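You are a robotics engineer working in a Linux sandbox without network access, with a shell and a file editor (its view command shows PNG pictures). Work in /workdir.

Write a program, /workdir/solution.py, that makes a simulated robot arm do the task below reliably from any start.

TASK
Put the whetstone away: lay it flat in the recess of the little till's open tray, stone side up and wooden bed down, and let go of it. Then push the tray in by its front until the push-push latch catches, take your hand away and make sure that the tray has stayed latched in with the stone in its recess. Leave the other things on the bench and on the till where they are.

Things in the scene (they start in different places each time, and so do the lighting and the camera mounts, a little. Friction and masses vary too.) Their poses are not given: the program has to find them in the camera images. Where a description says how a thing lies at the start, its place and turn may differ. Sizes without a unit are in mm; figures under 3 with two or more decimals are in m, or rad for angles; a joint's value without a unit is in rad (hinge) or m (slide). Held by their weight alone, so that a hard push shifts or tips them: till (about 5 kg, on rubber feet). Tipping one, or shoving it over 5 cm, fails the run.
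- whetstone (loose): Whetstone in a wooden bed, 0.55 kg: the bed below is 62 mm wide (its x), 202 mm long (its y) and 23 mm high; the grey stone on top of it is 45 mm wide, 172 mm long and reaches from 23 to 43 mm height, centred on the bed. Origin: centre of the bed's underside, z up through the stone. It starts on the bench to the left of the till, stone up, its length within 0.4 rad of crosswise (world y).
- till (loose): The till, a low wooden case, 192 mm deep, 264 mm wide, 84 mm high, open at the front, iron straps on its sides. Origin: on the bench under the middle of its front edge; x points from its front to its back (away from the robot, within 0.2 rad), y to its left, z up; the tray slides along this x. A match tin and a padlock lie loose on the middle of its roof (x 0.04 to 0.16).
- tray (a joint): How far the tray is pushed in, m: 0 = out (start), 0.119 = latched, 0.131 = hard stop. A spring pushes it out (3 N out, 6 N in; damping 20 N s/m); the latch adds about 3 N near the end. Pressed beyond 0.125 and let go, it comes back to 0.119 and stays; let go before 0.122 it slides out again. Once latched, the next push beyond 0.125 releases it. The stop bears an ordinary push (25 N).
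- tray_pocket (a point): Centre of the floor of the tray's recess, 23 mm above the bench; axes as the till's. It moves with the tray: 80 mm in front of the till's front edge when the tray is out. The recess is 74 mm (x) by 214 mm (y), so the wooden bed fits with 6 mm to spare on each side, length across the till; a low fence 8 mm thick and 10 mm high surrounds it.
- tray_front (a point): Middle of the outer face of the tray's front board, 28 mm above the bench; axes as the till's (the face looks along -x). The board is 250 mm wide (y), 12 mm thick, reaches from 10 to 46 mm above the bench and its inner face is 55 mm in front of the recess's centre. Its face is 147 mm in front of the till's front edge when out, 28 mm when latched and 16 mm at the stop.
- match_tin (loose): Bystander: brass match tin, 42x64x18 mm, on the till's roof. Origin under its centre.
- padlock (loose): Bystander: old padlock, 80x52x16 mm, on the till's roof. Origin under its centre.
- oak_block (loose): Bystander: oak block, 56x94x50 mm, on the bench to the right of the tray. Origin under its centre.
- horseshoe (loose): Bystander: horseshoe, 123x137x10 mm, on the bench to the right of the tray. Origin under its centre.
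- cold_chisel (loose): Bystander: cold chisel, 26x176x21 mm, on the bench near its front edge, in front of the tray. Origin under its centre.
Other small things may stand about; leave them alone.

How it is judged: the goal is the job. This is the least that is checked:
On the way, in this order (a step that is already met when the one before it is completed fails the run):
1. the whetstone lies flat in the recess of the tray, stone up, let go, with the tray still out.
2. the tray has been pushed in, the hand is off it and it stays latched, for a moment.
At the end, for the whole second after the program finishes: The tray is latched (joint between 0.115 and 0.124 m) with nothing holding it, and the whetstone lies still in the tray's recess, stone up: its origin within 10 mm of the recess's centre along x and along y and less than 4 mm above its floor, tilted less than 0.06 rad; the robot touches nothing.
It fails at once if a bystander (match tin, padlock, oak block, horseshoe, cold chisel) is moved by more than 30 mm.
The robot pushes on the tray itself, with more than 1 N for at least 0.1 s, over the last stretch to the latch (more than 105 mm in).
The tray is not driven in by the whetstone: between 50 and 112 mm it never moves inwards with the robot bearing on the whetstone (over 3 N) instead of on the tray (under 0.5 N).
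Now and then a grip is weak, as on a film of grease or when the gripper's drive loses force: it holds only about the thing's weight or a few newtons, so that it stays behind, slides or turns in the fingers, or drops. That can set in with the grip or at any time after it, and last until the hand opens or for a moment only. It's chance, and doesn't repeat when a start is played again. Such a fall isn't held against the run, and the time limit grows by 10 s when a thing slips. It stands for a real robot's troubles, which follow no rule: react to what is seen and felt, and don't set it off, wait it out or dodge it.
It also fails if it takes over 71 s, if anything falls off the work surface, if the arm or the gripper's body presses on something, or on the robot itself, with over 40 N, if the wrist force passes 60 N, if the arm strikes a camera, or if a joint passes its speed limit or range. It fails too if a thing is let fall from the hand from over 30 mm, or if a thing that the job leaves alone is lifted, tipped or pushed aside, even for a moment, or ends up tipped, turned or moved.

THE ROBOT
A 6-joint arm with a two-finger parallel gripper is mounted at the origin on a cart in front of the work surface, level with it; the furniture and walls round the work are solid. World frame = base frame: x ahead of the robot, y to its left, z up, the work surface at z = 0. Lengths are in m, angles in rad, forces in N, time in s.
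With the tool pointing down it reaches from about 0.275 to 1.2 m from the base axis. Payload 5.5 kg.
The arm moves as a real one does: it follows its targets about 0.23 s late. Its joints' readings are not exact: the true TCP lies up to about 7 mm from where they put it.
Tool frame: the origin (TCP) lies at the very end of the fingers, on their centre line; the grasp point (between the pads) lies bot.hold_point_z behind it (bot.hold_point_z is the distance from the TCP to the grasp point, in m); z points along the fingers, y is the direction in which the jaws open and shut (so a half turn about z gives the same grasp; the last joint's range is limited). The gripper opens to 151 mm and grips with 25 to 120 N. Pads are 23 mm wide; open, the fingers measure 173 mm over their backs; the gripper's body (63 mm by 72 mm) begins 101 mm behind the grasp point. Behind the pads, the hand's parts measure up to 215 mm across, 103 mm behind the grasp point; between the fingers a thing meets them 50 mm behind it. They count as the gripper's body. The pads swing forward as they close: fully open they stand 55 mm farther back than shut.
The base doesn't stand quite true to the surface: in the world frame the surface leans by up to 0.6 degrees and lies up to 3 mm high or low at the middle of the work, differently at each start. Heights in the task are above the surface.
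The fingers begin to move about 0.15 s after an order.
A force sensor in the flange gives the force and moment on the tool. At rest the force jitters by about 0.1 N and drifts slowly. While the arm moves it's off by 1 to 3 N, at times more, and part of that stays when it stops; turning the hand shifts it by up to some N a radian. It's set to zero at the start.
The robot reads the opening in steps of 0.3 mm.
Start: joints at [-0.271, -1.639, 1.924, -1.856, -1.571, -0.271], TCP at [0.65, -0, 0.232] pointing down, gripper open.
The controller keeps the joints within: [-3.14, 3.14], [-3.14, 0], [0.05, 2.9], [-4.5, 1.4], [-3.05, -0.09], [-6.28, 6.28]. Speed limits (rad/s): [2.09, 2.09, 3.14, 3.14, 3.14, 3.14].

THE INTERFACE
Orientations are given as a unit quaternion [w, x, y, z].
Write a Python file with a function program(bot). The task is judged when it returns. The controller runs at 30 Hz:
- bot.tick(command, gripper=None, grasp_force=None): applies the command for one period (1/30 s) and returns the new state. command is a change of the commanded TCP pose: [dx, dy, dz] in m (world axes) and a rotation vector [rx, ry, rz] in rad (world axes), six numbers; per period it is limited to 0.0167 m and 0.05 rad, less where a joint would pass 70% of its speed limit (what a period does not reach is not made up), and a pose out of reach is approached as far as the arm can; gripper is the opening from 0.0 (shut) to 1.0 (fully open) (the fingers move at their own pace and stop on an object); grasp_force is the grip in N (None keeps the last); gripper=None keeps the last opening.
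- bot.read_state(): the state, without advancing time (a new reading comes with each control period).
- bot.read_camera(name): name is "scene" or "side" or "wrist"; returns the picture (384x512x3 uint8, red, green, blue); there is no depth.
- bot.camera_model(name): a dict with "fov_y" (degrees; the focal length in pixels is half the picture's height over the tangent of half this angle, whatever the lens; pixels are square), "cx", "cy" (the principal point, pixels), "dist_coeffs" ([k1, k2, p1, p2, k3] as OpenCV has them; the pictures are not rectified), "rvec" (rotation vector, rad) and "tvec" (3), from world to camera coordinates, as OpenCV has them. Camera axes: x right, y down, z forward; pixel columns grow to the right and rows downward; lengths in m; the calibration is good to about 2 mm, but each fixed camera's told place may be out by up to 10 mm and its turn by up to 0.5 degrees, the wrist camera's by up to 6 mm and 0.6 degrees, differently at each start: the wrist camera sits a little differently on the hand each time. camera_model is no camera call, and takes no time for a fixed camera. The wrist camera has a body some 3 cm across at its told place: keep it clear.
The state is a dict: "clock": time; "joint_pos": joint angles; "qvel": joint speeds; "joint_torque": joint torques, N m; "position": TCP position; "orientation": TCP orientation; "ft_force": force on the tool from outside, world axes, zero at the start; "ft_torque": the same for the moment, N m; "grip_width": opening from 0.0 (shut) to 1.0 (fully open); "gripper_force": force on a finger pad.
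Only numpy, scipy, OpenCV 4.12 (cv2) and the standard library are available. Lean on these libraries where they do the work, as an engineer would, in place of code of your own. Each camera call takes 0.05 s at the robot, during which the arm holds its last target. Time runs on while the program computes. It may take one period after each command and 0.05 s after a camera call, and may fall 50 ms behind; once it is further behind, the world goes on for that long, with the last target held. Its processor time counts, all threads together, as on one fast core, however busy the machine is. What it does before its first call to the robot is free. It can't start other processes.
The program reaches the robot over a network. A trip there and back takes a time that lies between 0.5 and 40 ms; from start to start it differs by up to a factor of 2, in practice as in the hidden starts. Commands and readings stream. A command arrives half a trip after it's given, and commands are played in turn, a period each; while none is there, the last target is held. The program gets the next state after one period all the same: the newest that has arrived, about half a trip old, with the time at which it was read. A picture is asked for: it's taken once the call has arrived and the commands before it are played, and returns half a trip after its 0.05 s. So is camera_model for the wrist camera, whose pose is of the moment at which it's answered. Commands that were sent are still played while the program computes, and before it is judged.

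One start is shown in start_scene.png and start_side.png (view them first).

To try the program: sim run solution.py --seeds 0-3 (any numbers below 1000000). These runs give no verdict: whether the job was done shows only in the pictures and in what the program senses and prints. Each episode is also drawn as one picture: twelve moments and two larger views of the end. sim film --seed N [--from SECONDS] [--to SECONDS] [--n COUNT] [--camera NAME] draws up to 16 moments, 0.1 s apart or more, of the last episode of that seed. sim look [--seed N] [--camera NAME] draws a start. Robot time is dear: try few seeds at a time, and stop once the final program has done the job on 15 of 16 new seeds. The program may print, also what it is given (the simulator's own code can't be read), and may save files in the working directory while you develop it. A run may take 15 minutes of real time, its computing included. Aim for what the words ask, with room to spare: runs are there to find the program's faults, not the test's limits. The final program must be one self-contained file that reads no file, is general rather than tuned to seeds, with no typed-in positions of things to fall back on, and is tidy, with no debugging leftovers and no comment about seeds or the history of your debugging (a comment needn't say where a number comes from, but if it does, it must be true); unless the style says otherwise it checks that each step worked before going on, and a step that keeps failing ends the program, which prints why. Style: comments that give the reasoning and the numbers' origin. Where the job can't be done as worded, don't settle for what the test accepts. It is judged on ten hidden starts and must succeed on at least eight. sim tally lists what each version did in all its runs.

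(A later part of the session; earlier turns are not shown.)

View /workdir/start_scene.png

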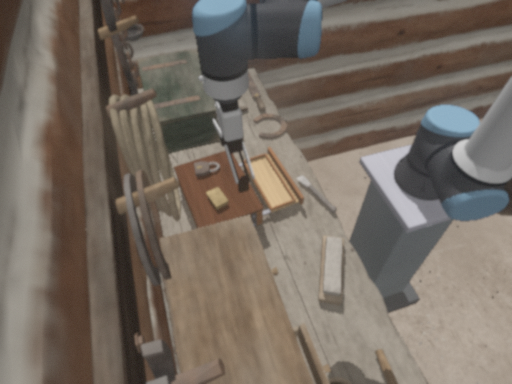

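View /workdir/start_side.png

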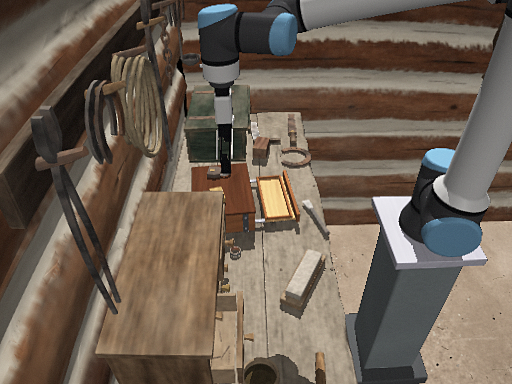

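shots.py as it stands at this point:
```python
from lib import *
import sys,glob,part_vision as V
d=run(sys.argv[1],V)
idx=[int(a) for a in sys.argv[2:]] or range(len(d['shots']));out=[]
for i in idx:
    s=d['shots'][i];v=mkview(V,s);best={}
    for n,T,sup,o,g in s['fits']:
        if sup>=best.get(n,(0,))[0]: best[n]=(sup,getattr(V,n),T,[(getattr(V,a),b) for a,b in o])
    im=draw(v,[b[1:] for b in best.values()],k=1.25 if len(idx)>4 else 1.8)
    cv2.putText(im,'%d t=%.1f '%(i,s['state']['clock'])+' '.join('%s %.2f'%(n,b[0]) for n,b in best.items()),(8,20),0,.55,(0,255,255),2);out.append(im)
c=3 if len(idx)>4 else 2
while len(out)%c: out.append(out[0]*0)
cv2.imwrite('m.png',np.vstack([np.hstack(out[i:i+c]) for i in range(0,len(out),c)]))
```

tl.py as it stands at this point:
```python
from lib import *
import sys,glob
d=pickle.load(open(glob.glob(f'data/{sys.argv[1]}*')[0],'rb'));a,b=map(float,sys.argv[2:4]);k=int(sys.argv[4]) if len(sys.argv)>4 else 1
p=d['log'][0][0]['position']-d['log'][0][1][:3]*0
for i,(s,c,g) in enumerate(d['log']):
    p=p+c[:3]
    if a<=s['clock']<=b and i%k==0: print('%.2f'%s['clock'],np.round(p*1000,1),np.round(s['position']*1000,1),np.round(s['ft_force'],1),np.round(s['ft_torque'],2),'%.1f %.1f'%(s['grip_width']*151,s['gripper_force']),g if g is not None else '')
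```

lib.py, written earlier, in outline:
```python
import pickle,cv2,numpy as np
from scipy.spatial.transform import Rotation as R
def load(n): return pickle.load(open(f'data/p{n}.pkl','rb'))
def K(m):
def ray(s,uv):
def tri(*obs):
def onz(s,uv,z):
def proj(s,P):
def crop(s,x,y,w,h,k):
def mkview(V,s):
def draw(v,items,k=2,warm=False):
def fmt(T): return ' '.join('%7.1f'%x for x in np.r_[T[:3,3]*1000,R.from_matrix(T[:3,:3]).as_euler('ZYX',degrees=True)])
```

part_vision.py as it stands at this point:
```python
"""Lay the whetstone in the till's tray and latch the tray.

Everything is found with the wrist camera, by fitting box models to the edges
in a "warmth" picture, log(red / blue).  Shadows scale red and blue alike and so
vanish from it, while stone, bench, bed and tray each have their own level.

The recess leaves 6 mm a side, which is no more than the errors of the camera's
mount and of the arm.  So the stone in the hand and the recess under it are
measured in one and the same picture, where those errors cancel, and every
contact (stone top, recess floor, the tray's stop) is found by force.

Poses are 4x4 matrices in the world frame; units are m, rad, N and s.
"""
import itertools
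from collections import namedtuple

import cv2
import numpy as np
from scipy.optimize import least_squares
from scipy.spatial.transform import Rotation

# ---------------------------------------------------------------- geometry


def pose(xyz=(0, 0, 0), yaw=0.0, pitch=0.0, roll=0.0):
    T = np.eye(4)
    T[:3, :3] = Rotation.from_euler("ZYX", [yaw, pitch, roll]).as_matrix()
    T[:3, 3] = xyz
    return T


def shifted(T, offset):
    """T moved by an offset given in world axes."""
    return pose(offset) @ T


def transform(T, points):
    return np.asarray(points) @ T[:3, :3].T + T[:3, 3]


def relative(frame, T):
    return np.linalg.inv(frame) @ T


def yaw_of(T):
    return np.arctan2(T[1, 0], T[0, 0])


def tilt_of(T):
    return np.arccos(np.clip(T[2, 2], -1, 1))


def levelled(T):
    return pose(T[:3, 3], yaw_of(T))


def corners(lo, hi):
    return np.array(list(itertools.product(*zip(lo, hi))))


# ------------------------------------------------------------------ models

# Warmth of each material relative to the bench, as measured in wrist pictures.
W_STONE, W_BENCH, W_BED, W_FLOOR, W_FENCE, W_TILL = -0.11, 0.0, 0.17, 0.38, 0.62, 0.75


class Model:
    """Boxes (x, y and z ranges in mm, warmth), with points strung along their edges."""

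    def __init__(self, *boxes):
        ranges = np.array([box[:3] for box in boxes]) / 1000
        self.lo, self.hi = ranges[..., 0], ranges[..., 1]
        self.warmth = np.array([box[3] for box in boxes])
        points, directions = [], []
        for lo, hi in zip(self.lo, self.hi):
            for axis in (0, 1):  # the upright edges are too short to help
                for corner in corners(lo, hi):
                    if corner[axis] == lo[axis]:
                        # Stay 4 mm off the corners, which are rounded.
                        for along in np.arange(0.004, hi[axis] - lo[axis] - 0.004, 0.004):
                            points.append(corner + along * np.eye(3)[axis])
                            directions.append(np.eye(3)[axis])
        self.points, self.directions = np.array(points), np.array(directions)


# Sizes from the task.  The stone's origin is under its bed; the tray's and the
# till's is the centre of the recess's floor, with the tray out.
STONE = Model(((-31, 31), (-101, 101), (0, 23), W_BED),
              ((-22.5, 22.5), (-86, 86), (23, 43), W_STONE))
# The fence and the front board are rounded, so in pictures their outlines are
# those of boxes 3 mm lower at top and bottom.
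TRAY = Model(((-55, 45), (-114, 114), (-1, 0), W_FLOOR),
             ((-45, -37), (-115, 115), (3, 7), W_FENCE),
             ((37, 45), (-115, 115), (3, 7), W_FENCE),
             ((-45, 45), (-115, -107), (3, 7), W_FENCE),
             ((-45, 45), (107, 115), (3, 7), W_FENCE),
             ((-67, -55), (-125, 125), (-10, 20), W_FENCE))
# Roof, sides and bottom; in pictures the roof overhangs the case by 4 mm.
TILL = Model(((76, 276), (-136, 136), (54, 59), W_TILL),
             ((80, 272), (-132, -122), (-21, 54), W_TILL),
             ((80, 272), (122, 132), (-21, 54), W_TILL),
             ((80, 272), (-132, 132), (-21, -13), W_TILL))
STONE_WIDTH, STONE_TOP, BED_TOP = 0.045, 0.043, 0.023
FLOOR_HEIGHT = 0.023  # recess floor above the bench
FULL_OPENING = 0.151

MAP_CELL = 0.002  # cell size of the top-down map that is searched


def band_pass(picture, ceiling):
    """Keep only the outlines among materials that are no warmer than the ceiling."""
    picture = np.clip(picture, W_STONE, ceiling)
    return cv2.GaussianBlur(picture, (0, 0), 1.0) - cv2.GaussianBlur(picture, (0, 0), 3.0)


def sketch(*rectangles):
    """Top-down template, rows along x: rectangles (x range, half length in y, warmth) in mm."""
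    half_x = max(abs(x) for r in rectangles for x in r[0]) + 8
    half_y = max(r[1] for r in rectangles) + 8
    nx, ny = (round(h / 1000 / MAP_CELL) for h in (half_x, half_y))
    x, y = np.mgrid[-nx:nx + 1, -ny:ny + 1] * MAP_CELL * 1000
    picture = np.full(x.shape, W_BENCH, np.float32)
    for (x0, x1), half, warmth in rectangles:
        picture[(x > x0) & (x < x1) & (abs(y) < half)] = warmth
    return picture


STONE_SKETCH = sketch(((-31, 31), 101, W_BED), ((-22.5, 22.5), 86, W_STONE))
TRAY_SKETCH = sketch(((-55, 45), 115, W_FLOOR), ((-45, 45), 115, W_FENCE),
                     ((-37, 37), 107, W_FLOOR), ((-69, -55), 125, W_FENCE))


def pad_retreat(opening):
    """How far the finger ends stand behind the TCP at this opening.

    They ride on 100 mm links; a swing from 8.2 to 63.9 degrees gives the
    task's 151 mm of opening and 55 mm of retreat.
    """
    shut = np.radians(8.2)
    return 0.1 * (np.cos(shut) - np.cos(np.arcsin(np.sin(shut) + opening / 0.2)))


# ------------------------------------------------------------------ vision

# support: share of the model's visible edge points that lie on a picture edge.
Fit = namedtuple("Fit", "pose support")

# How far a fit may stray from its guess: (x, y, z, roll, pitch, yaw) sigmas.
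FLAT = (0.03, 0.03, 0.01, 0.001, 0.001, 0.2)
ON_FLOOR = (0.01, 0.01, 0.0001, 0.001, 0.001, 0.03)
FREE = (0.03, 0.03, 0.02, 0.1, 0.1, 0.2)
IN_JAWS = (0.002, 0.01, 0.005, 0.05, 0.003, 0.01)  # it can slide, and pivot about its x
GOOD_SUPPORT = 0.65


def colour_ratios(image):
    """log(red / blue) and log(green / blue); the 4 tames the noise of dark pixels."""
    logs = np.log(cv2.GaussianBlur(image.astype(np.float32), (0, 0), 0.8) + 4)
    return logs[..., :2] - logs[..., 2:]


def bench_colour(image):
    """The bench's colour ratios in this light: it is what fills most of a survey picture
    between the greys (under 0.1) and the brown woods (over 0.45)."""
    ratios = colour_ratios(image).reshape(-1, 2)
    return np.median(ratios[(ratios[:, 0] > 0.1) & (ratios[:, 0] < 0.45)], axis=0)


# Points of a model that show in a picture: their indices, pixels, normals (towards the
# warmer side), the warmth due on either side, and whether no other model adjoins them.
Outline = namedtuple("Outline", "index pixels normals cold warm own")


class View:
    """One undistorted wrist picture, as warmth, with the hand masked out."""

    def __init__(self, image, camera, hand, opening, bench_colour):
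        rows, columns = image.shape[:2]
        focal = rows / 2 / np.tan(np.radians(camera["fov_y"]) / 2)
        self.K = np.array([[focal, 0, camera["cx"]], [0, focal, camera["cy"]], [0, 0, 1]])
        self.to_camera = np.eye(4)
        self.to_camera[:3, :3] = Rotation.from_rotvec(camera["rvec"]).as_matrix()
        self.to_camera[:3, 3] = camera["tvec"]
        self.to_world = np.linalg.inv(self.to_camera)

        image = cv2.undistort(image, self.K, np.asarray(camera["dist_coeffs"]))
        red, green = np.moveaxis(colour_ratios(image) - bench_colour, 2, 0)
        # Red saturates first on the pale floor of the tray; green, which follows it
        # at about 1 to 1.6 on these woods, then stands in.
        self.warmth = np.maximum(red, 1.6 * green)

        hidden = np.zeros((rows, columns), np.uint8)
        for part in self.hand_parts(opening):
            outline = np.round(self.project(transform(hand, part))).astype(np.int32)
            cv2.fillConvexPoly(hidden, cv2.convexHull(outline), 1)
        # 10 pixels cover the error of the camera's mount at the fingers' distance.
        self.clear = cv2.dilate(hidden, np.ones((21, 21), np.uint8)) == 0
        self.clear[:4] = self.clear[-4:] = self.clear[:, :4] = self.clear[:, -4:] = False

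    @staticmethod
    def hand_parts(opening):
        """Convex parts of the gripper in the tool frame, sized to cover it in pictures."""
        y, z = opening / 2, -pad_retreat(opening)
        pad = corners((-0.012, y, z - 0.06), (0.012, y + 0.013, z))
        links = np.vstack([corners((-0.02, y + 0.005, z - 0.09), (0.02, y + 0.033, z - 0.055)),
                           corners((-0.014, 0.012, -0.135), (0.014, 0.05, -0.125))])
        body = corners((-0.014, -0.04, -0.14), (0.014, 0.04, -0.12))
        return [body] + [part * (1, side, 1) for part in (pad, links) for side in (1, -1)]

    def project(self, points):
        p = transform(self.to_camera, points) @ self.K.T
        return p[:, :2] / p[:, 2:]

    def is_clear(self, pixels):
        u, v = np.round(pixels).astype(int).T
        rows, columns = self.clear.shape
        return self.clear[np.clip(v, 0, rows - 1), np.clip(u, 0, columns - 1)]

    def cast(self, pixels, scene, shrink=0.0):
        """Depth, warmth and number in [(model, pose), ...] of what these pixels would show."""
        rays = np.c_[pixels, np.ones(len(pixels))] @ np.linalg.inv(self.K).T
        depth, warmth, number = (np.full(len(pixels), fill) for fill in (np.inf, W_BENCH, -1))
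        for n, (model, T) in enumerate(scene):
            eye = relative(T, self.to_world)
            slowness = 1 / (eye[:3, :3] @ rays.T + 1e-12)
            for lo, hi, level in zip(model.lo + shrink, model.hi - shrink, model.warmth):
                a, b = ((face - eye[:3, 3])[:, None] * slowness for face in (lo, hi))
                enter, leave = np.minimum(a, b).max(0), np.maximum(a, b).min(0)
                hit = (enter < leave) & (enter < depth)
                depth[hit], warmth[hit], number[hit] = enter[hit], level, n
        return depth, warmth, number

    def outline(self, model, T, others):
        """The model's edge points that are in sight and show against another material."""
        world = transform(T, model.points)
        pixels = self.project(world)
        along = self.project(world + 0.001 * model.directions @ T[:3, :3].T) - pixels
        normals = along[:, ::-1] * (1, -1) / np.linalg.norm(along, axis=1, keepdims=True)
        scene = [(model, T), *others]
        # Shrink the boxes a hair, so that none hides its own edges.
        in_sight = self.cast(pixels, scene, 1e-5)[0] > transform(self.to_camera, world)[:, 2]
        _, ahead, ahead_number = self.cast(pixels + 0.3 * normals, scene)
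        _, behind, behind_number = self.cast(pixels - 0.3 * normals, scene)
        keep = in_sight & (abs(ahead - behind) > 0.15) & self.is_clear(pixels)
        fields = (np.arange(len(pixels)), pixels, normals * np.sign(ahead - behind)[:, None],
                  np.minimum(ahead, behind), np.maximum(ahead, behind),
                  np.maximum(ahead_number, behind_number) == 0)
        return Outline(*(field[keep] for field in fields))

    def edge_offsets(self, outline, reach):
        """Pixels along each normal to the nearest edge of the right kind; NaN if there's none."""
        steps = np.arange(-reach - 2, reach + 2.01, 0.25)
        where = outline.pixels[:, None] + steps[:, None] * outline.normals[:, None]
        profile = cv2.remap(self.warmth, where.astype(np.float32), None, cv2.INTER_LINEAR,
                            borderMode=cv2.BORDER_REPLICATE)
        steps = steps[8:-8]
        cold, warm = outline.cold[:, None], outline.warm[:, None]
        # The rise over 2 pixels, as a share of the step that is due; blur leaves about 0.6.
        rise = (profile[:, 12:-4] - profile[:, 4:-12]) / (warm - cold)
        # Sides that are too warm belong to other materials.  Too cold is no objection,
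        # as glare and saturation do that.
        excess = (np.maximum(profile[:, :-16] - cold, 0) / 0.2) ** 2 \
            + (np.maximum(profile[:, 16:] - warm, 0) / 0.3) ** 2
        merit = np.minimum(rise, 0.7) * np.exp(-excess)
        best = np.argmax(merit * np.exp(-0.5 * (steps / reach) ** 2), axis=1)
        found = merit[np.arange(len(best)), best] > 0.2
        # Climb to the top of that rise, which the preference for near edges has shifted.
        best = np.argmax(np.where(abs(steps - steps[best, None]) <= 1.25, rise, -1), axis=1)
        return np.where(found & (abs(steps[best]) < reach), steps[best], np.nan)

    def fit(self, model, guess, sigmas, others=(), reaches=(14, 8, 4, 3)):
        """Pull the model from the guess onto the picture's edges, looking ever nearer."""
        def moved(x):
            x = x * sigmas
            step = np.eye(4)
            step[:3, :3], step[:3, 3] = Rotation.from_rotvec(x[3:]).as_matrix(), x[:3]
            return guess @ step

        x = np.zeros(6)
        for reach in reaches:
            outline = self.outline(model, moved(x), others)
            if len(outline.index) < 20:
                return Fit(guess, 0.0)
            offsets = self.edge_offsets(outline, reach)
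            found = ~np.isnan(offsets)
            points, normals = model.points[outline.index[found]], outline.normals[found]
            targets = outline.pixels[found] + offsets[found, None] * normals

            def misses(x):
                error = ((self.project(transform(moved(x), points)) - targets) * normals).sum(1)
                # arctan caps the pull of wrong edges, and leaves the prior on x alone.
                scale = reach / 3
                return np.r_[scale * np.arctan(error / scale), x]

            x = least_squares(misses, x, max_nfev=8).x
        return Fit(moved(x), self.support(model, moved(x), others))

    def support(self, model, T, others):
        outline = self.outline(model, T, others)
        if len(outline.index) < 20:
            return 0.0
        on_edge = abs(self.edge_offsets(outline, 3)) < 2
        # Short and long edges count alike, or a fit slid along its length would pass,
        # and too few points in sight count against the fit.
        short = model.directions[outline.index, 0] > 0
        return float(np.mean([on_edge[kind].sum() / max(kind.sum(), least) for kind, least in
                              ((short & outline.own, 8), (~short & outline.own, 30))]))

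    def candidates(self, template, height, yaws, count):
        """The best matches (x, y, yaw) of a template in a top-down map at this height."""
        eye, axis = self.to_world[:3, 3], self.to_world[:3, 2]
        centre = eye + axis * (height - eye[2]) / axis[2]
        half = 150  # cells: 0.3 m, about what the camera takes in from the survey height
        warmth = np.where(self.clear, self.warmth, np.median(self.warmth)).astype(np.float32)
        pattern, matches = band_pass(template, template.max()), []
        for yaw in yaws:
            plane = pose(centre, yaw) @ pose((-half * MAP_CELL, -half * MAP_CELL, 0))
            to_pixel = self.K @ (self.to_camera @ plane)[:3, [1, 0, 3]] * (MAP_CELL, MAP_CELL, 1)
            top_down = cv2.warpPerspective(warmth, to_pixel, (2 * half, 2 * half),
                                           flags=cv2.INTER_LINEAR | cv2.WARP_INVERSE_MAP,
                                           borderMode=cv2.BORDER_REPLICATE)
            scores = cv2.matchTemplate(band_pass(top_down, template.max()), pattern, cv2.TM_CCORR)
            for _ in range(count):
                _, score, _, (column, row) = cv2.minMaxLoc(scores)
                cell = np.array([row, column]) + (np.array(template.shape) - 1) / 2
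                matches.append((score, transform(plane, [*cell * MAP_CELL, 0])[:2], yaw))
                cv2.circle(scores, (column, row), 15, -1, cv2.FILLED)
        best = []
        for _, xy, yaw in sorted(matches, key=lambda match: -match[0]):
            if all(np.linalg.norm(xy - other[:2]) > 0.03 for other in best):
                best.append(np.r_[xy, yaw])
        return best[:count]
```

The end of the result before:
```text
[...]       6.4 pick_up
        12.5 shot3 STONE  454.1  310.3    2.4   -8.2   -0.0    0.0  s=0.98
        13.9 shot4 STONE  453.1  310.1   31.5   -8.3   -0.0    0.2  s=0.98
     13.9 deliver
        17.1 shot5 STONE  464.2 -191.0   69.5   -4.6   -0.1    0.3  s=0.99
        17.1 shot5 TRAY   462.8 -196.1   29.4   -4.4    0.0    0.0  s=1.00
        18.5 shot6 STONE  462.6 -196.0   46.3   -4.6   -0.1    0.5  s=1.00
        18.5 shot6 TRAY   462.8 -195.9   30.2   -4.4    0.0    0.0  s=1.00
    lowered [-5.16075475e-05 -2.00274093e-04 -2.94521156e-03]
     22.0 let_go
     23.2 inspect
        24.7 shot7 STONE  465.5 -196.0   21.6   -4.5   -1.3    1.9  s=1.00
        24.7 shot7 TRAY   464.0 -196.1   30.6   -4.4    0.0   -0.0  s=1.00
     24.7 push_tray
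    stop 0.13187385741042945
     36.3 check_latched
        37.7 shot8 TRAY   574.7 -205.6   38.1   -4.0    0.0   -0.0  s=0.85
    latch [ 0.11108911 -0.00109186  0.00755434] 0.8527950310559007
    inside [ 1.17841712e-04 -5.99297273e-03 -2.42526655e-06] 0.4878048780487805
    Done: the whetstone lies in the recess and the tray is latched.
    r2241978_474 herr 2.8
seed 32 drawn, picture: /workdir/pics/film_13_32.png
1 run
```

```bash
cd /workdir; python3 shots.py r2240774 1 2 3 5 6 7 9 10 11; python3 tl.py r2240774 23.6 24.5 2; python3 tl.py r2240638 8 11.5 3; python3 -c "
from lib import *
import part_vision as V
d=run('r2240774',V);A=[]
for i in (5,6,7):
    v=mkview(V,d['shots'][i]);L=np.log(cv2.GaussianBlur(v.img.astype(np.float32),(0,0),0.8)+4)
    g=lambda c,a,b:cv2.cvtColor(np.clip((c-a)/(b-a)*255,0,255).astype(np.uint8),8)
    A.append(np.hstack([cv2.resize(x[:250,150:370],None,fx=2,fy=2,interpolation=cv2.INTER_CUBIC) for x in (v.img[...,::-1],g(v.warmth,-.3,.7),g(L[...,1]-L[...,2],0,.7),g(L.mean(2),4.5,5.6))]))
    print(np.round(v.warmth[100,170:340:2],2));print(v.img[100,190:260:4].T)
cv2.imwrite('m1.png',np.vstack(A))"
```

View /workdir/m.png

View /workdir/m1.png

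```text
23.65 [ 583.4 -125.8   80.3] [ 572.2 -125.7  107.3] [ 2.2 -2.3 -1.6] [-0.26 -0.53 -0.17] 0.0 0.0 
23.72 [ 586.4 -125.9   75. ] [ 575.5 -125.8   98.7] [ 2.1 -2.  -1.4] [-0.24 -0.55 -0.18] 0.0 0.0 
23.78 [ 587.5 -125.9   73.1] [ 578.9 -125.8   90.8] [ 3.2 -1.7 -2.2] [-0.27 -0.6  -0.15] 0.0 0.0 
23.85 [ 587.5 -125.9   73.1] [ 581.8 -125.8   84.2] [ 4.5 -1.6 -2.2] [-0.27 -0.66 -0.16] 0.0 0.0 
23.92 [ 587.5 -125.9   73.1] [ 584.  -125.8   79.7] [ 4.1 -1.3 -0.5] [-0.24 -0.66 -0.15] 0.0 0.0 
23.98 [ 587.5 -125.9   73.1] [ 585.4 -125.8   76.8] [ 3.7 -2.3 -0.7] [-0.26 -0.59 -0.17] 0.0 0.0 
24.05 [ 587.5 -125.9   73.1] [ 586.3 -125.8   75.1] [ 3.6 -2.1  0.5] [-0.24 -0.41 -0.14] -0.0 0.5 
24.12 [ 587.5 -125.9   73.1] [ 586.9 -125.9   74.4] [ 0.9 -0.7 12.4] [ 0.71  1.15 -0.21] -0.0 6.5 
24.18 [ 583.  -125.8   81.7] [ 587.5 -126.    74.3] [ 2.3  0.3 13.2] [ 1.08  0.75 -0.26] -0.0 7.0 
24.25 [ 583.  -125.8   81.7] [ 586.3 -125.9   75.5] [ 4.2 -1.5 -0.8] [-0.27 -0.55 -0.15] -0.0 0.0 
24.32 [ 583.  -125.8   81.7] [ 585.2 -125.9   77.5] [ 3.9 -1.7 -0.5] [-0.24 -0.53 -0.14] -0.0 0.0 
24.38 [ 583.  -125.8   81.7] [ 584.4 -125.9   79.2] [ 3.9 -2.4 -0.3] [-0.27 -0.53 -0.16] -0.0 0.0 
24.45 [ 583.  -125.8   81.7] [ 583.8 -125.9   80.3] [ 4.3 -1.6 -0.7] [-0.27 -0.52 -0.15] -0.0 0.0 
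8.01 [563.5 323.3  51. ] [563.3 323.3  51.2] [1.3 5.3 0.1] [ 0.15 -0.02 -0.07] 0.0 0.0 
8.11 [563.5 323.3  51. ] [563.4 323.3  51.1] [1.3 5.3 0.1] [ 0.19 -0.03 -0.05] -0.0 0.0 
8.21 [563.5 323.3  50.6] [563.4 323.3  51. ] [ 1.4  5.3 -0.2] [ 0.17 -0.03 -0.06] 0.0 0.0 
8.31 [563.5 323.3  49.9] [563.4 323.3  50.8] [1.6 5.1 0.2] [ 0.16 -0.03 -0.04] -0.0 0.0 
8.41 [563.5 323.3  49.2] [563.5 323.3  50.4] [1.  5.3 0.2] [ 0.19 -0.04 -0.05] 0.0 0.0 
8.51 [563.5 323.3  48.5] [563.5 323.3  49.9] [ 1.2  5.5 -0.1] [ 0.18 -0.01 -0.06] -0.0 0.0 
8.61 [563.5 323.3  47.8] [563.5 323.3  49.2] [ 1.4  4.9 -0. ] [ 0.17 -0.04 -0.05] -0.0 0.0 
8.71 [563.5 323.3  49.2] [563.7 323.3  48.9] [-2.7  3.4 12.3] [-0.42  1.62 -0.03] 0.0 6.1 
8.81 [563.5 323.3  49.2] [563.8 323.4  49. ] [0.2 4.2 3.6] [ 0.06  0.34 -0.04] 0.0 1.8 
8.91 [563.5 323.3  49.2] [563.7 323.3  49.1] [1.6 5.1 0.6] [ 0.19 -0.11 -0.03] 0.0 0.1 
9.01 [563.5 323.3  49.2] [563.5 323.3  49.1] [ 1.1  4.4 -0.2] [ 0.17 -0.03 -0.05] 0.0 0.0 
9.11 [563.5 323.3  49.2] [563.5 323.3  49.2] [1.5 4.8 0.2] [ 0.18 -0.03 -0.05] 1.5 0.0 
9.21 [563.5 323.3  49.2] [563.5 323.3  49.2] [1.3 4.8 0.6] [ 0.17 -0.03 -0.04] 16.9 0.0 
9.31 [563.5 323.3  49.2] [563.5 323.3  49.2] [1.2 4.6 0.3] [ 0.15 -0.03 -0.05] 32.9 0.0 
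9.41 [563.5 323.3  49.2] [563.5 323.3  49.2] [1.3 4.9 0.3] [ 0.18 -0.03 -0.05] 49.2 0.0 
9.51 [563.5 323.3  49.2] [563.5 323.3  49.3] [1.2 4.7 0.5] [ 0.16 -0.02 -0.04] 65.2 0.0 
9.61 [563.5 323.3  49.2] [563.5 323.3  49.2] [ 1.3  4.5 -0.1] [ 0.17 -0.04 -0.03] 71.0 0.0 
9.71 [563.5 323.3  49.2] [563.5 323.3  49.2] [1.5 4.5 0.1] [ 0.15 -0.03 -0.06] 71.0 0.0 
9.81 [563.5 323.3  48.7] [563.4 323.3  49.2] [1.7 4.6 0.1] [ 0.16 -0.03 -0.04] 71.0 0.0 
9.91 [563.5 323.3  46.4] [563.5 323.3  49. ] [1.1 4.6 0.3] [ 0.16 -0.04 -0.04] 71.0 0.0 
10.01 [563.5 323.3  42.7] [563.5 323.3  48. ] [1.4 4.6 0.7] [ 0.16 -0.04 -0.06] 71.0 0.0 
10.11 [563.5 323.3  38.3] [563.5 323.3  45.8] [ 1.1  4.9 -0.1] [ 0.15 -0.02 -0.04] 71.0 0.0 
10.21 [563.5 323.3  33.9] [563.6 323.3  42.6] [1.9 5.7 0.7] [ 0.17 -0.03 -0.05] 71.0 0.0 
10.31 [563.5 323.3  30.1] [563.5 323.3  38.7] [1.4 4.6 0.1] [ 0.17 -0.02 -0.04] 71.0 0.0 
10.41 [563.5 323.3  27.7] [563.5 323.3  34.7] [ 0.4  5.1 -0.6] [ 0.16 -0.02 -0.04] 71.0 0.0 
10.51 [563.5 323.3  27.1] [563.4 323.3  31.2] [ 0.7  4.8 -0.5] [ 0.19 -0.02 -0.04] 71.0 0.0 
10.61 [563.5 323.3  27.1] [563.4 323.2  28.9] [1.2 5.2 0.1] [ 0.18 -0.02 -0.06] 71.0 0.0 
10.71 [563.5 323.3  27.1] [563.4 323.2  27.8] [1.4 5.  0. ] [ 0.17 -0.04 -0.05] 71.0 0.0 
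10.81 [563.5 323.3  27.1] [563.5 323.2  27.4] [ 1.   4.6 -0.3] [ 0.16 -0.03 -0.04] 71.0 0.0 
10.91 [563.5 323.3  27.1] [563.4 323.3  27.2] [1.1 5.  0.2] [ 0.18 -0.03 -0.06] 71.0 0.0 
11.01 [563.5 323.3  27.1] [563.5 323.3  27.1] [0.9 5.2 0. ] [ 0.2  -0.04 -0.04] 64.6 0.0 
11.11 [563.5 323.3  27.1] [563.5 323.3  27.1] [ 1.1  4.9 -0.2] [ 0.18 -0.02 -0.06] 48.6 0.0 
11.21 [563.5 323.3  27.1] [564.  323.5  27.6] [0.6 4.9 8.6] [ 0.06  0.6  -0.03] 42.4 72.4 
11.31 [563.5 323.3  27.1] [564.1 323.5  27.7] [0.8 4.7 8.5] [ 0.06  0.63 -0.03] 42.4 72.4 
11.47 [563.5 323.3  30.2] [564.1 323.5  27.7] [1.4 5.2 6.5] [ 0.24  0.12 -0.03] 42.4 72.4 
[ 0.   -0.   -0.   -0.    0.    0.01  0.02  0.02  0.02  0.01  0.    0.   -0.    0.    0.01  0.01  0.01 -0.    0.    0.14  0.56  0.25  0.18  0.16  0.16  0.16
  0.17  0.16  0.03 -0.08 -0.1  -0.11 -0.12 -0.12 -0.14 -0.15 -0.15 -0.15 -0.15 -0.16 -0.16 -0.15 -0.15 -0.15 -0.14 -0.15 -0.15 -0.15 -0.16 -0.16 -0.16 -0.16
 -0.16 -0.16 -0.16 -0.16 -0.16 -0.16 -0.15 -0.16 -0.17 -0.17 -0.16 -0.16 -0.15 -0.13 -0.14 -0.15 -0.14 -0.14 -0.11 -0.05  0.16  0.2   0.18  0.19  0.2   0.29
  0.3   0.46  0.65  0.67  0.67  0.67  0.58]
[[222 199 202 205 211 135 197 229 225 182 238 240 243 247 247 248 246 245]
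 [199 178 179 184 190  88 162 195 186 158 227 229 233 238 237 239 237 235]
 [165 148 148 152 157  50 122 146 140 130 202 206 211 218 216 221 218 213]]
[ 0.25 -0.01 -0.01 -0.01  0.    0.01 -0.01 -0.    0.    0.01  0.01  0.    0.   -0.    0.01  0.03  0.49  0.68  0.44  0.2   0.17  0.18  0.16  0.14 -0.04 -0.09
 -0.12 -0.12 -0.12 -0.12 -0.11 -0.11 -0.11 -0.13 -0.14 -0.13 -0.13 -0.13 -0.15 -0.15 -0.15 -0.15 -0.14 -0.12 -0.12 -0.11 -0.09 -0.09 -0.07  0.11  0.2   0.3
  0.25  0.25  0.23  0.21  0.22  0.36  0.66  0.67  0.68  0.41  0.17  0.1   0.09  0.07  0.29  0.58  0.65  0.66  0.67  0.67  0.67  0.5   0.04  0.    0.    0.01
  0.01  0.    0.    0.   -0.    0.   -0.01]
[[202 191 195 157 118 226 223 100 244 240 239 239 244 242 245 246 243 241]
 [181 172 176 104  84 188 186  92 234 229 227 227 233 231 235 236 233 230]
 [150 142 144  61  55 143 140  80 211 206 201 201 211 209 215 215 211 206]]
[ 0.    0.01  0.01  0.    0.    0.01  0.01  0.    0.    0.    0.01  0.    0.3   0.68  0.59  0.24  0.18  0.18  0.17  0.15  0.02 -0.08 -0.12 -0.12 -0.12 -0.12
 -0.12 -0.11 -0.1  -0.12 -0.13 -0.13 -0.13 -0.14 -0.14 -0.15 -0.15 -0.16 -0.14 -0.12 -0.12 -0.11 -0.1  -0.1  -0.1   0.04  0.19  0.22  0.28  0.25  0.24  0.22
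  0.2   0.29  0.54  0.67  0.68  0.55  0.25  0.11  0.08  0.1   0.32  0.5   0.64  0.66  0.66  0.67  0.68  0.61  0.1   0.01  0.    0.01 -0.01 -0.01  0.    0.01
  0.    0.    0.    0.    0.   -0.01 -0.  ]
[[199 159 175 226 222 117 242 240 241 240 242 243 245 246 245 242 235 240]
 [180 121 116 187 184 105 231 229 231 229 230 233 235 238 236 231 223 230]
 [149  84  66 139 139  88 207 205 207 202 207 210 214 217 215 208 196 205]]
```

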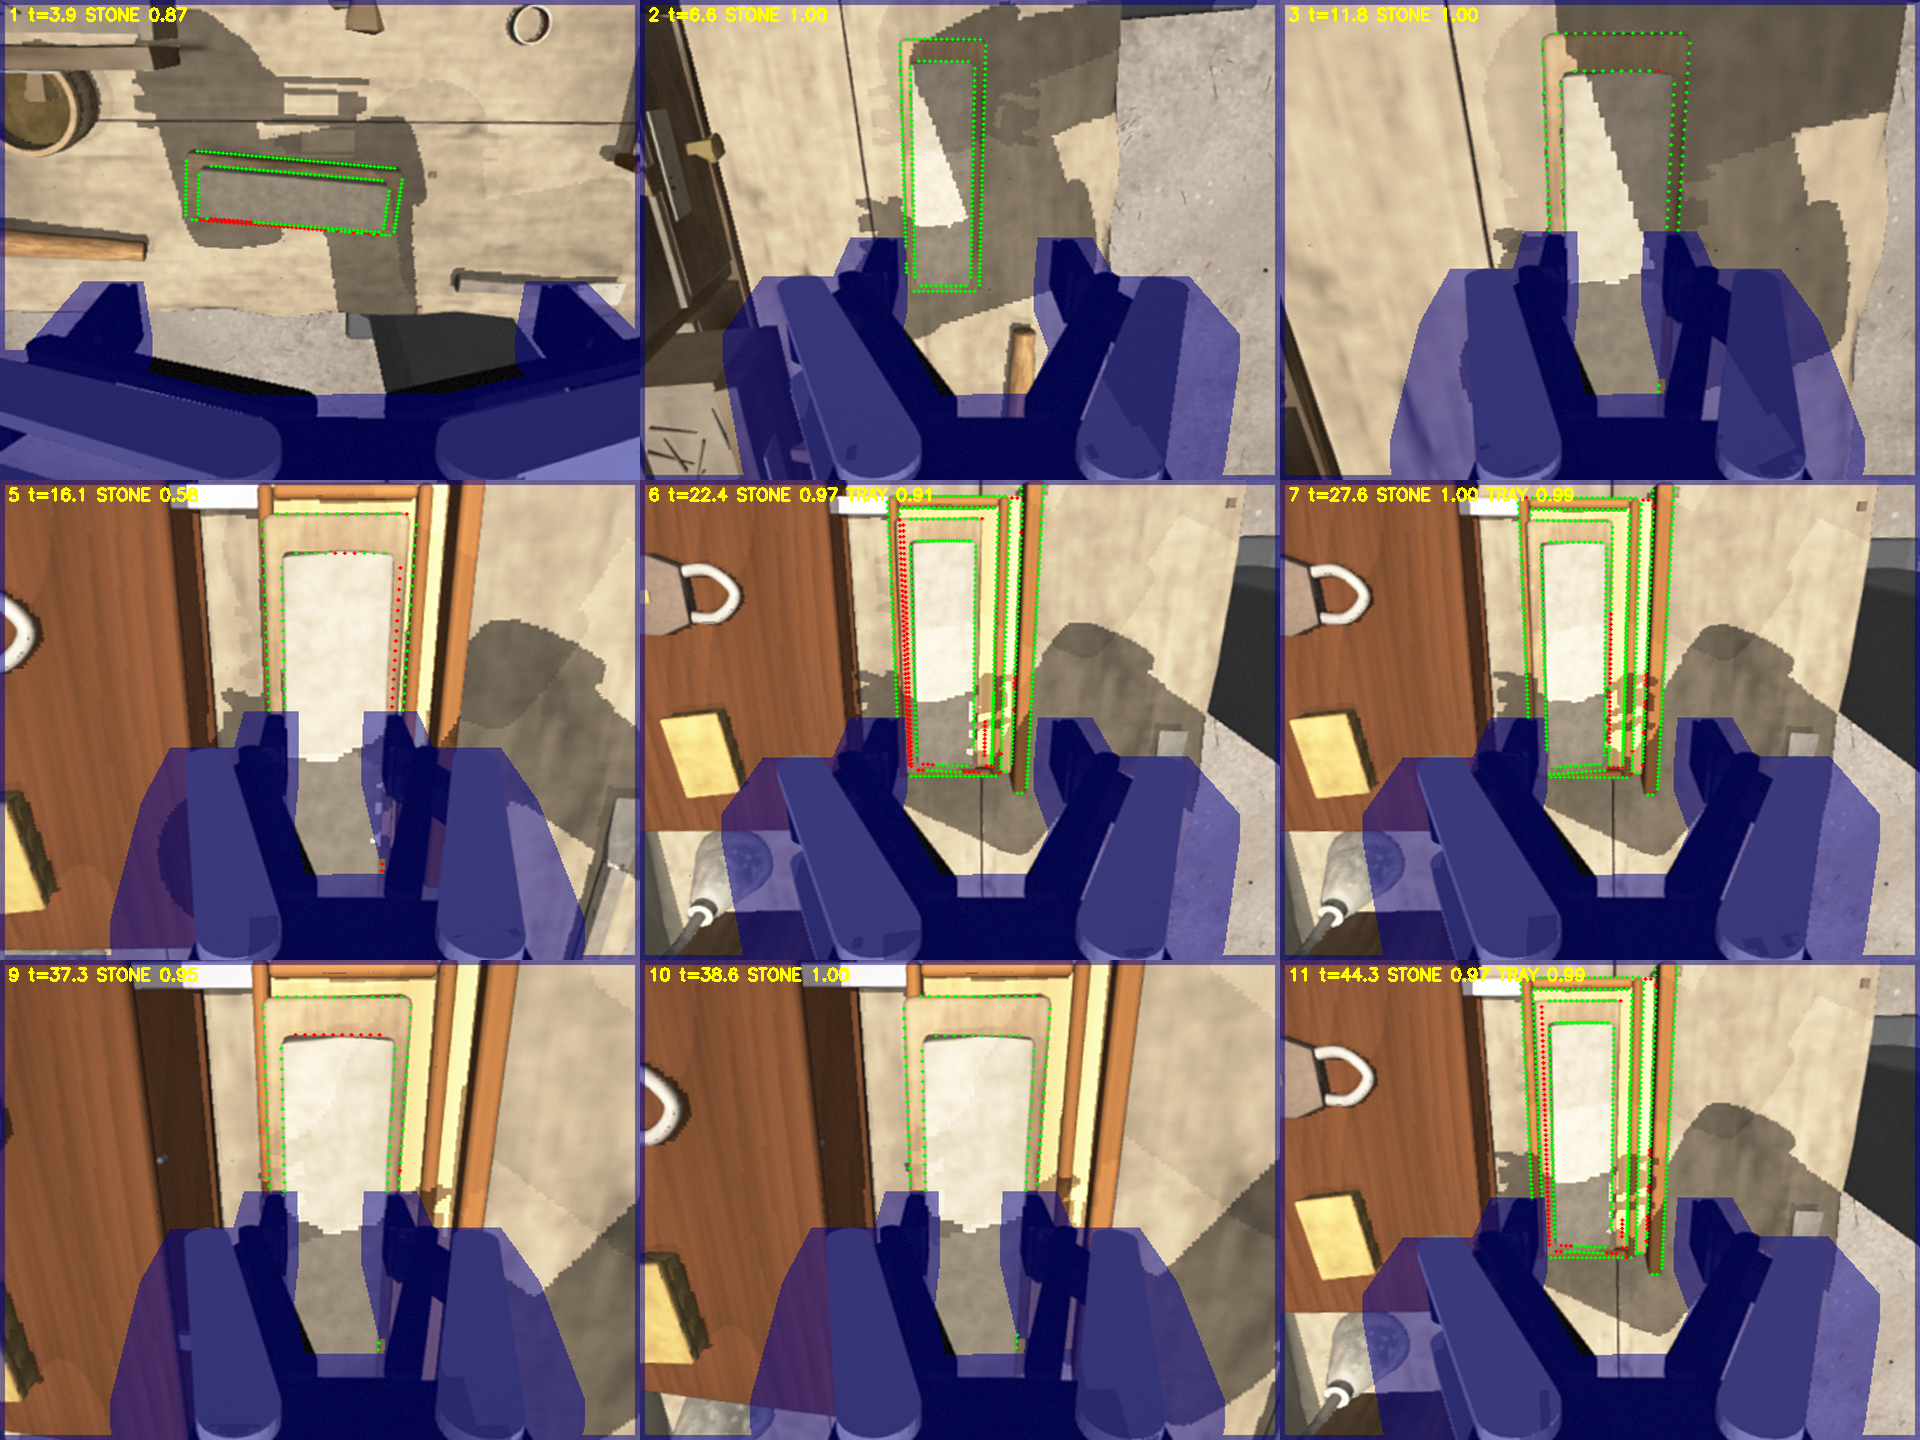

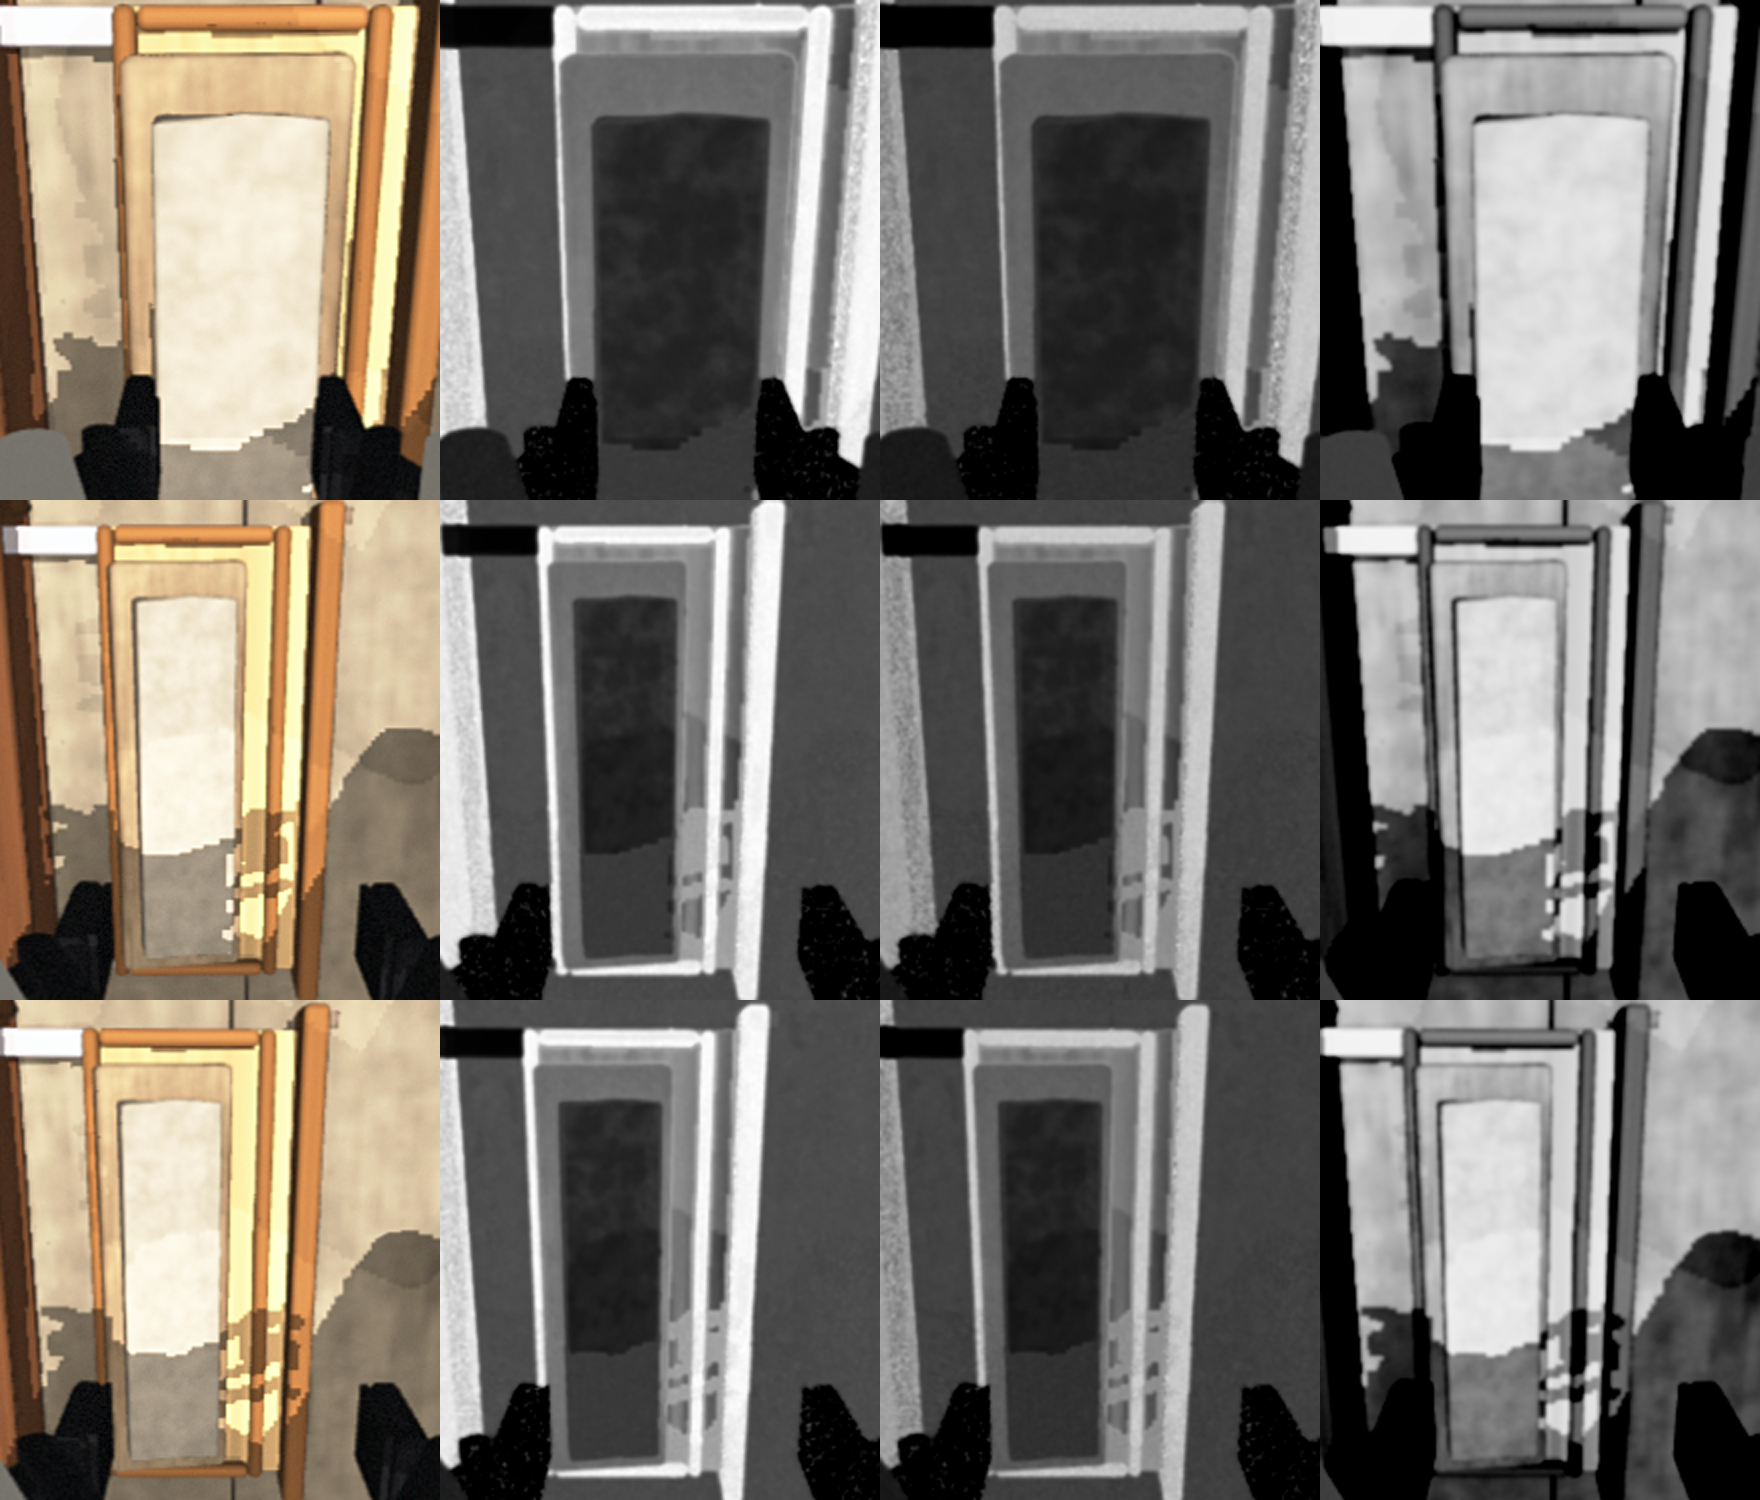

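```bash
cd /workdir; sed -i 's|- warm, 0) / 0.3) \*\* 2|- warm, 0) / 0.2) ** 2|' part_vision.py; cat > cal.py <<'E'
from lib import *
import part_vision as V
from scipy.optimize import least_squares
def H(s):
    st=s['state'];T=np.eye(4);T[:3,:3]=R.from_quat(st['orientation'],scalar_first=True).as_matrix();T[:3,3]=st['position'];return T
def best(s,n): return max([f for f in s['fits'] if f[0]==n],key=lambda f:f[2])[1]
# per-edge residual (mm, positive = outwards of box) with flat stone tied to the tray's floor
import collections
def label(m,i):
    p=m.points[i];d=m.directions[i];ax=0 if d[1]>0 else 1
    return ('xy'[ax],round(abs(p[ax])*1000,1) if m is V.STONE or ax==1 else round(p[ax]*1000,1),round(p[2]*1000,1))
res=collections.defaultdict(list)
for r in ('r2239530','r2240638','r2241394','r2241978'):
    d=run(r,V);S=d['shots']
    for i in (0,1,2,3,6,7):
        s=S[i];v=mkview(V,s);it=[]
        if i in(0,6,7):
            t=best(s,'TRAY');o=[(V.TILL,t)]+([(V.STONE,best(s,'STONE'))] if i else [])
            t=v.fit(V.TRAY,t,V.FLAT,o,(4,3)).pose;it.append((V.TRAY,t,o))
        if i:
            st=V.levelled(best(s,'STONE'));o=[(V.TRAY,t),(V.TILL,t)]
            st=v.fit(V.STONE,st,V.FLAT,o,(4,3)).pose; fr=v.fit(V.STONE,st,V.FREE,o,(4,3)).pose
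            print(r,i,fmt(st),'|',fmt(V.relative(st,fr)),'|',fmt(V.relative(t,st)) if i>5 else '')
            if i==7:
                st[2,3]=t[2,3];st=v.fit(V.STONE,st,V.ON_FLOOR,o,(4,3)).pose
            it.append((V.STONE,st,o))
        for m,T,o in it:
            if i not in(0,6,7) or (i==6 and m is V.STONE):continue
            ol=v.outline(m,T,o);off=v.edge_offsets(ol,4)
            for k,px,n,f in zip(ol.index,ol.pixels,ol.normals,off):
                if np.isnan(f):continue
                p=m.points[k];ax=0 if m.directions[k][1]>0 else 1
                e=np.zeros(3);e[ax]=0.001*np.sign(p[ax])
                g=(v.project(V.transform(T,[p+e]))[0]-px)@n
                res[('S' if m is V.STONE else 'T',)+label(m,k)+((int(np.sign(p[ax])),) if m is V.STONE else ())].append(f/g)
for k in sorted(res):
    if len(res[k])>10:print(k,len(res[k]),'%.2f +- %.2f'%(np.median(res[k]),np.std(res[k])))
E
python3 cal.py
```

```text
r2239530 1   507.6   346.0    -4.0     5.2     0.0     0.0 |    -0.8     0.5    -0.8    -0.5     2.0     2.1 | 
r2239530 2   516.7   345.7     0.3     4.8    -0.0    -0.0 |     0.5    -0.2     0.6    -0.0    -1.1    -0.9 | 
r2239530 3   521.6   344.7     0.6     5.1    -0.0     0.0 |     0.4     0.2     0.5    -0.1    -0.6     0.5 | 
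r2239530 6   488.0  -130.6    46.4     6.7     0.0     0.0 |     0.0    -0.0    -0.2     0.0    -0.0    -0.1 |     0.4    -0.3    18.0    -0.2    -0.1     0.0
r2239530 7   490.1  -130.6    23.9     6.5    -0.0    -0.0 |     0.3    -0.1     0.6    -0.0    -0.6    -0.3 |     1.2    -0.8    -5.3    -0.4    -0.1     0.0
r2240638 1   561.4   322.6    -6.6    -3.1    -0.0     0.0 |    -0.0     0.3    -0.3    -0.2    -0.1     1.4 | 
r2240638 2   563.2   323.2    -3.6    -3.4    -0.0     0.0 |     0.2     0.1    -0.4     0.0    -0.4     0.3 | 
r2240638 3   563.7   321.6    -3.2    -3.0    -0.0     0.0 |     0.3     0.2     0.3    -0.1    -0.5     0.4 | 
r2240638 6   539.0  -178.9    40.4    -8.7     0.0    -0.0 |    -0.4    -0.3    -0.9     0.2     0.5    -0.8 |    -0.1     0.3    15.0    -0.1    -0.0    -0.0
r2240638 7   541.3  -178.5    19.2    -8.7    -0.0     0.0 |     0.5     0.4    -1.1    -0.0    -0.8     1.2 |     1.0     0.2    -7.2    -0.1    -0.1     0.0
r2241394 1   565.4   255.9     1.4     6.0    -0.0     0.0 |     0.3     0.2     0.4    -0.2    -0.6     1.4 | 
r2241394 2   570.0   259.6     5.7     5.6    -0.0     0.0 |     0.6     0.1    -0.2     0.0    -1.2     0.1 | 
r2241394 3   570.0   258.7     6.5     5.9    -0.0     0.0 |     0.8     0.2     0.1    -0.1    -1.5     0.4 | 
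r2241394 6   553.4  -125.2    48.7     1.4    -0.0    -0.0 |     0.8     0.2     0.9    -0.2    -1.1     0.5 |     0.4     0.4    18.0    -0.2    -0.0    -0.0
r2241394 7   556.4  -124.9    25.8     1.1    -0.0     0.0 |     1.2     0.8    -1.9    -0.0    -1.8     2.1 |     1.4     0.2    -6.6    -0.5    -0.1    -0.0
r2241978 1   448.4   313.8    -1.3    -7.6     0.0     0.0 |     0.1     0.3     0.9    -0.6     0.5     2.0 | 
r2241978 2   452.2   311.3     1.3    -8.2    -0.0    -0.0 |     0.5    -0.0     0.2    -0.0    -1.1    -0.1 | 
r2241978 3   454.1   310.3     2.4    -8.2    -0.0     0.0 |     0.6     0.0    -0.0    -0.1    -1.0     0.1 | 
r2241978 6   462.5  -196.2    45.9    -4.5     0.0     0.0 |    -0.1     0.2     0.6    -0.0     0.2     0.6 |    -0.3    -0.3    15.7    -0.1    -0.0    -0.0
r2241978 7   464.6  -196.6    23.3    -4.5    -0.0     0.0 |     0.8     0.6    -1.5     0.0    -1.3     2.0 |     0.6    -0.4    -7.2    -0.1    -0.1     0.0
('S', 'x', np.float64(22.5), np.float64(43.0), -1) 164 -0.21 +- 0.39
('S', 'x', np.float64(22.5), np.float64(43.0), 1) 153 -0.24 +- 0.28
('S', 'x', np.float64(31.0), np.float64(23.0), -1) 187 -1.01 +- 0.57
('S', 'x', np.float64(31.0), np.float64(23.0), 1) 149 -0.48 +- 0.37
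('S', 'y', np.float64(86.0), np.float64(23.0), -1) 40 0.00 +- 0.45
('S', 'y', np.float64(86.0), np.float64(43.0), 1) 36 -3.88 +- 0.44
('S', 'y', np.float64(101.0), np.float64(23.0), -1) 56 0.00 +- 0.35
('S', 'y', np.float64(101.0), np.float64(23.0), 1) 54 -2.51 +- 0.56
('T', 'x', np.float64(-67.0), np.float64(20.0)) 612 -0.25 +- 0.34
('T', 'x', np.float64(-55.0), np.float64(-10.0)) 16 0.69 +- 0.58
('T', 'x', np.float64(-55.0), np.float64(0.0)) 562 0.68 +- 0.63
('T', 'x', np.float64(-45.0), np.float64(7.0)) 578 -0.53 +- 0.39
('T', 'x', np.float64(-37.0), np.float64(3.0)) 459 0.77 +- 0.50
('T', 'x', np.float64(-37.0), np.float64(7.0)) 225 0.26 +- 0.30
('T', 'x', np.float64(37.0), np.float64(3.0)) 265 0.74 +- 0.38
('T', 'x', np.float64(37.0), np.float64(7.0)) 212 -0.26 +- 0.55
('T', 'x', np.float64(45.0), np.float64(-1.0)) 220 0.00 +- 0.59
('T', 'x', np.float64(45.0), np.float64(0.0)) 220 0.26 +- 0.65
('T', 'x', np.float64(45.0), np.float64(3.0)) 232 0.27 +- 0.98
('T', 'x', np.float64(45.0), np.float64(7.0)) 290 -0.24 +- 0.28
('T', 'y', np.float64(107.0), np.float64(3.0)) 304 0.21 +- 0.49
('T', 'y', np.float64(107.0), np.float64(7.0)) 168 0.00 +- 0.25
('T', 'y', np.float64(114.0), np.float64(0.0)) 23 0.84 +- 0.38
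('T', 'y', np.float64(115.0), np.float64(7.0)) 323 -0.42 +- 0.56
('T', 'y', np.float64(125.0), np.float64(20.0)) 24 -0.84 +- 0.59
```

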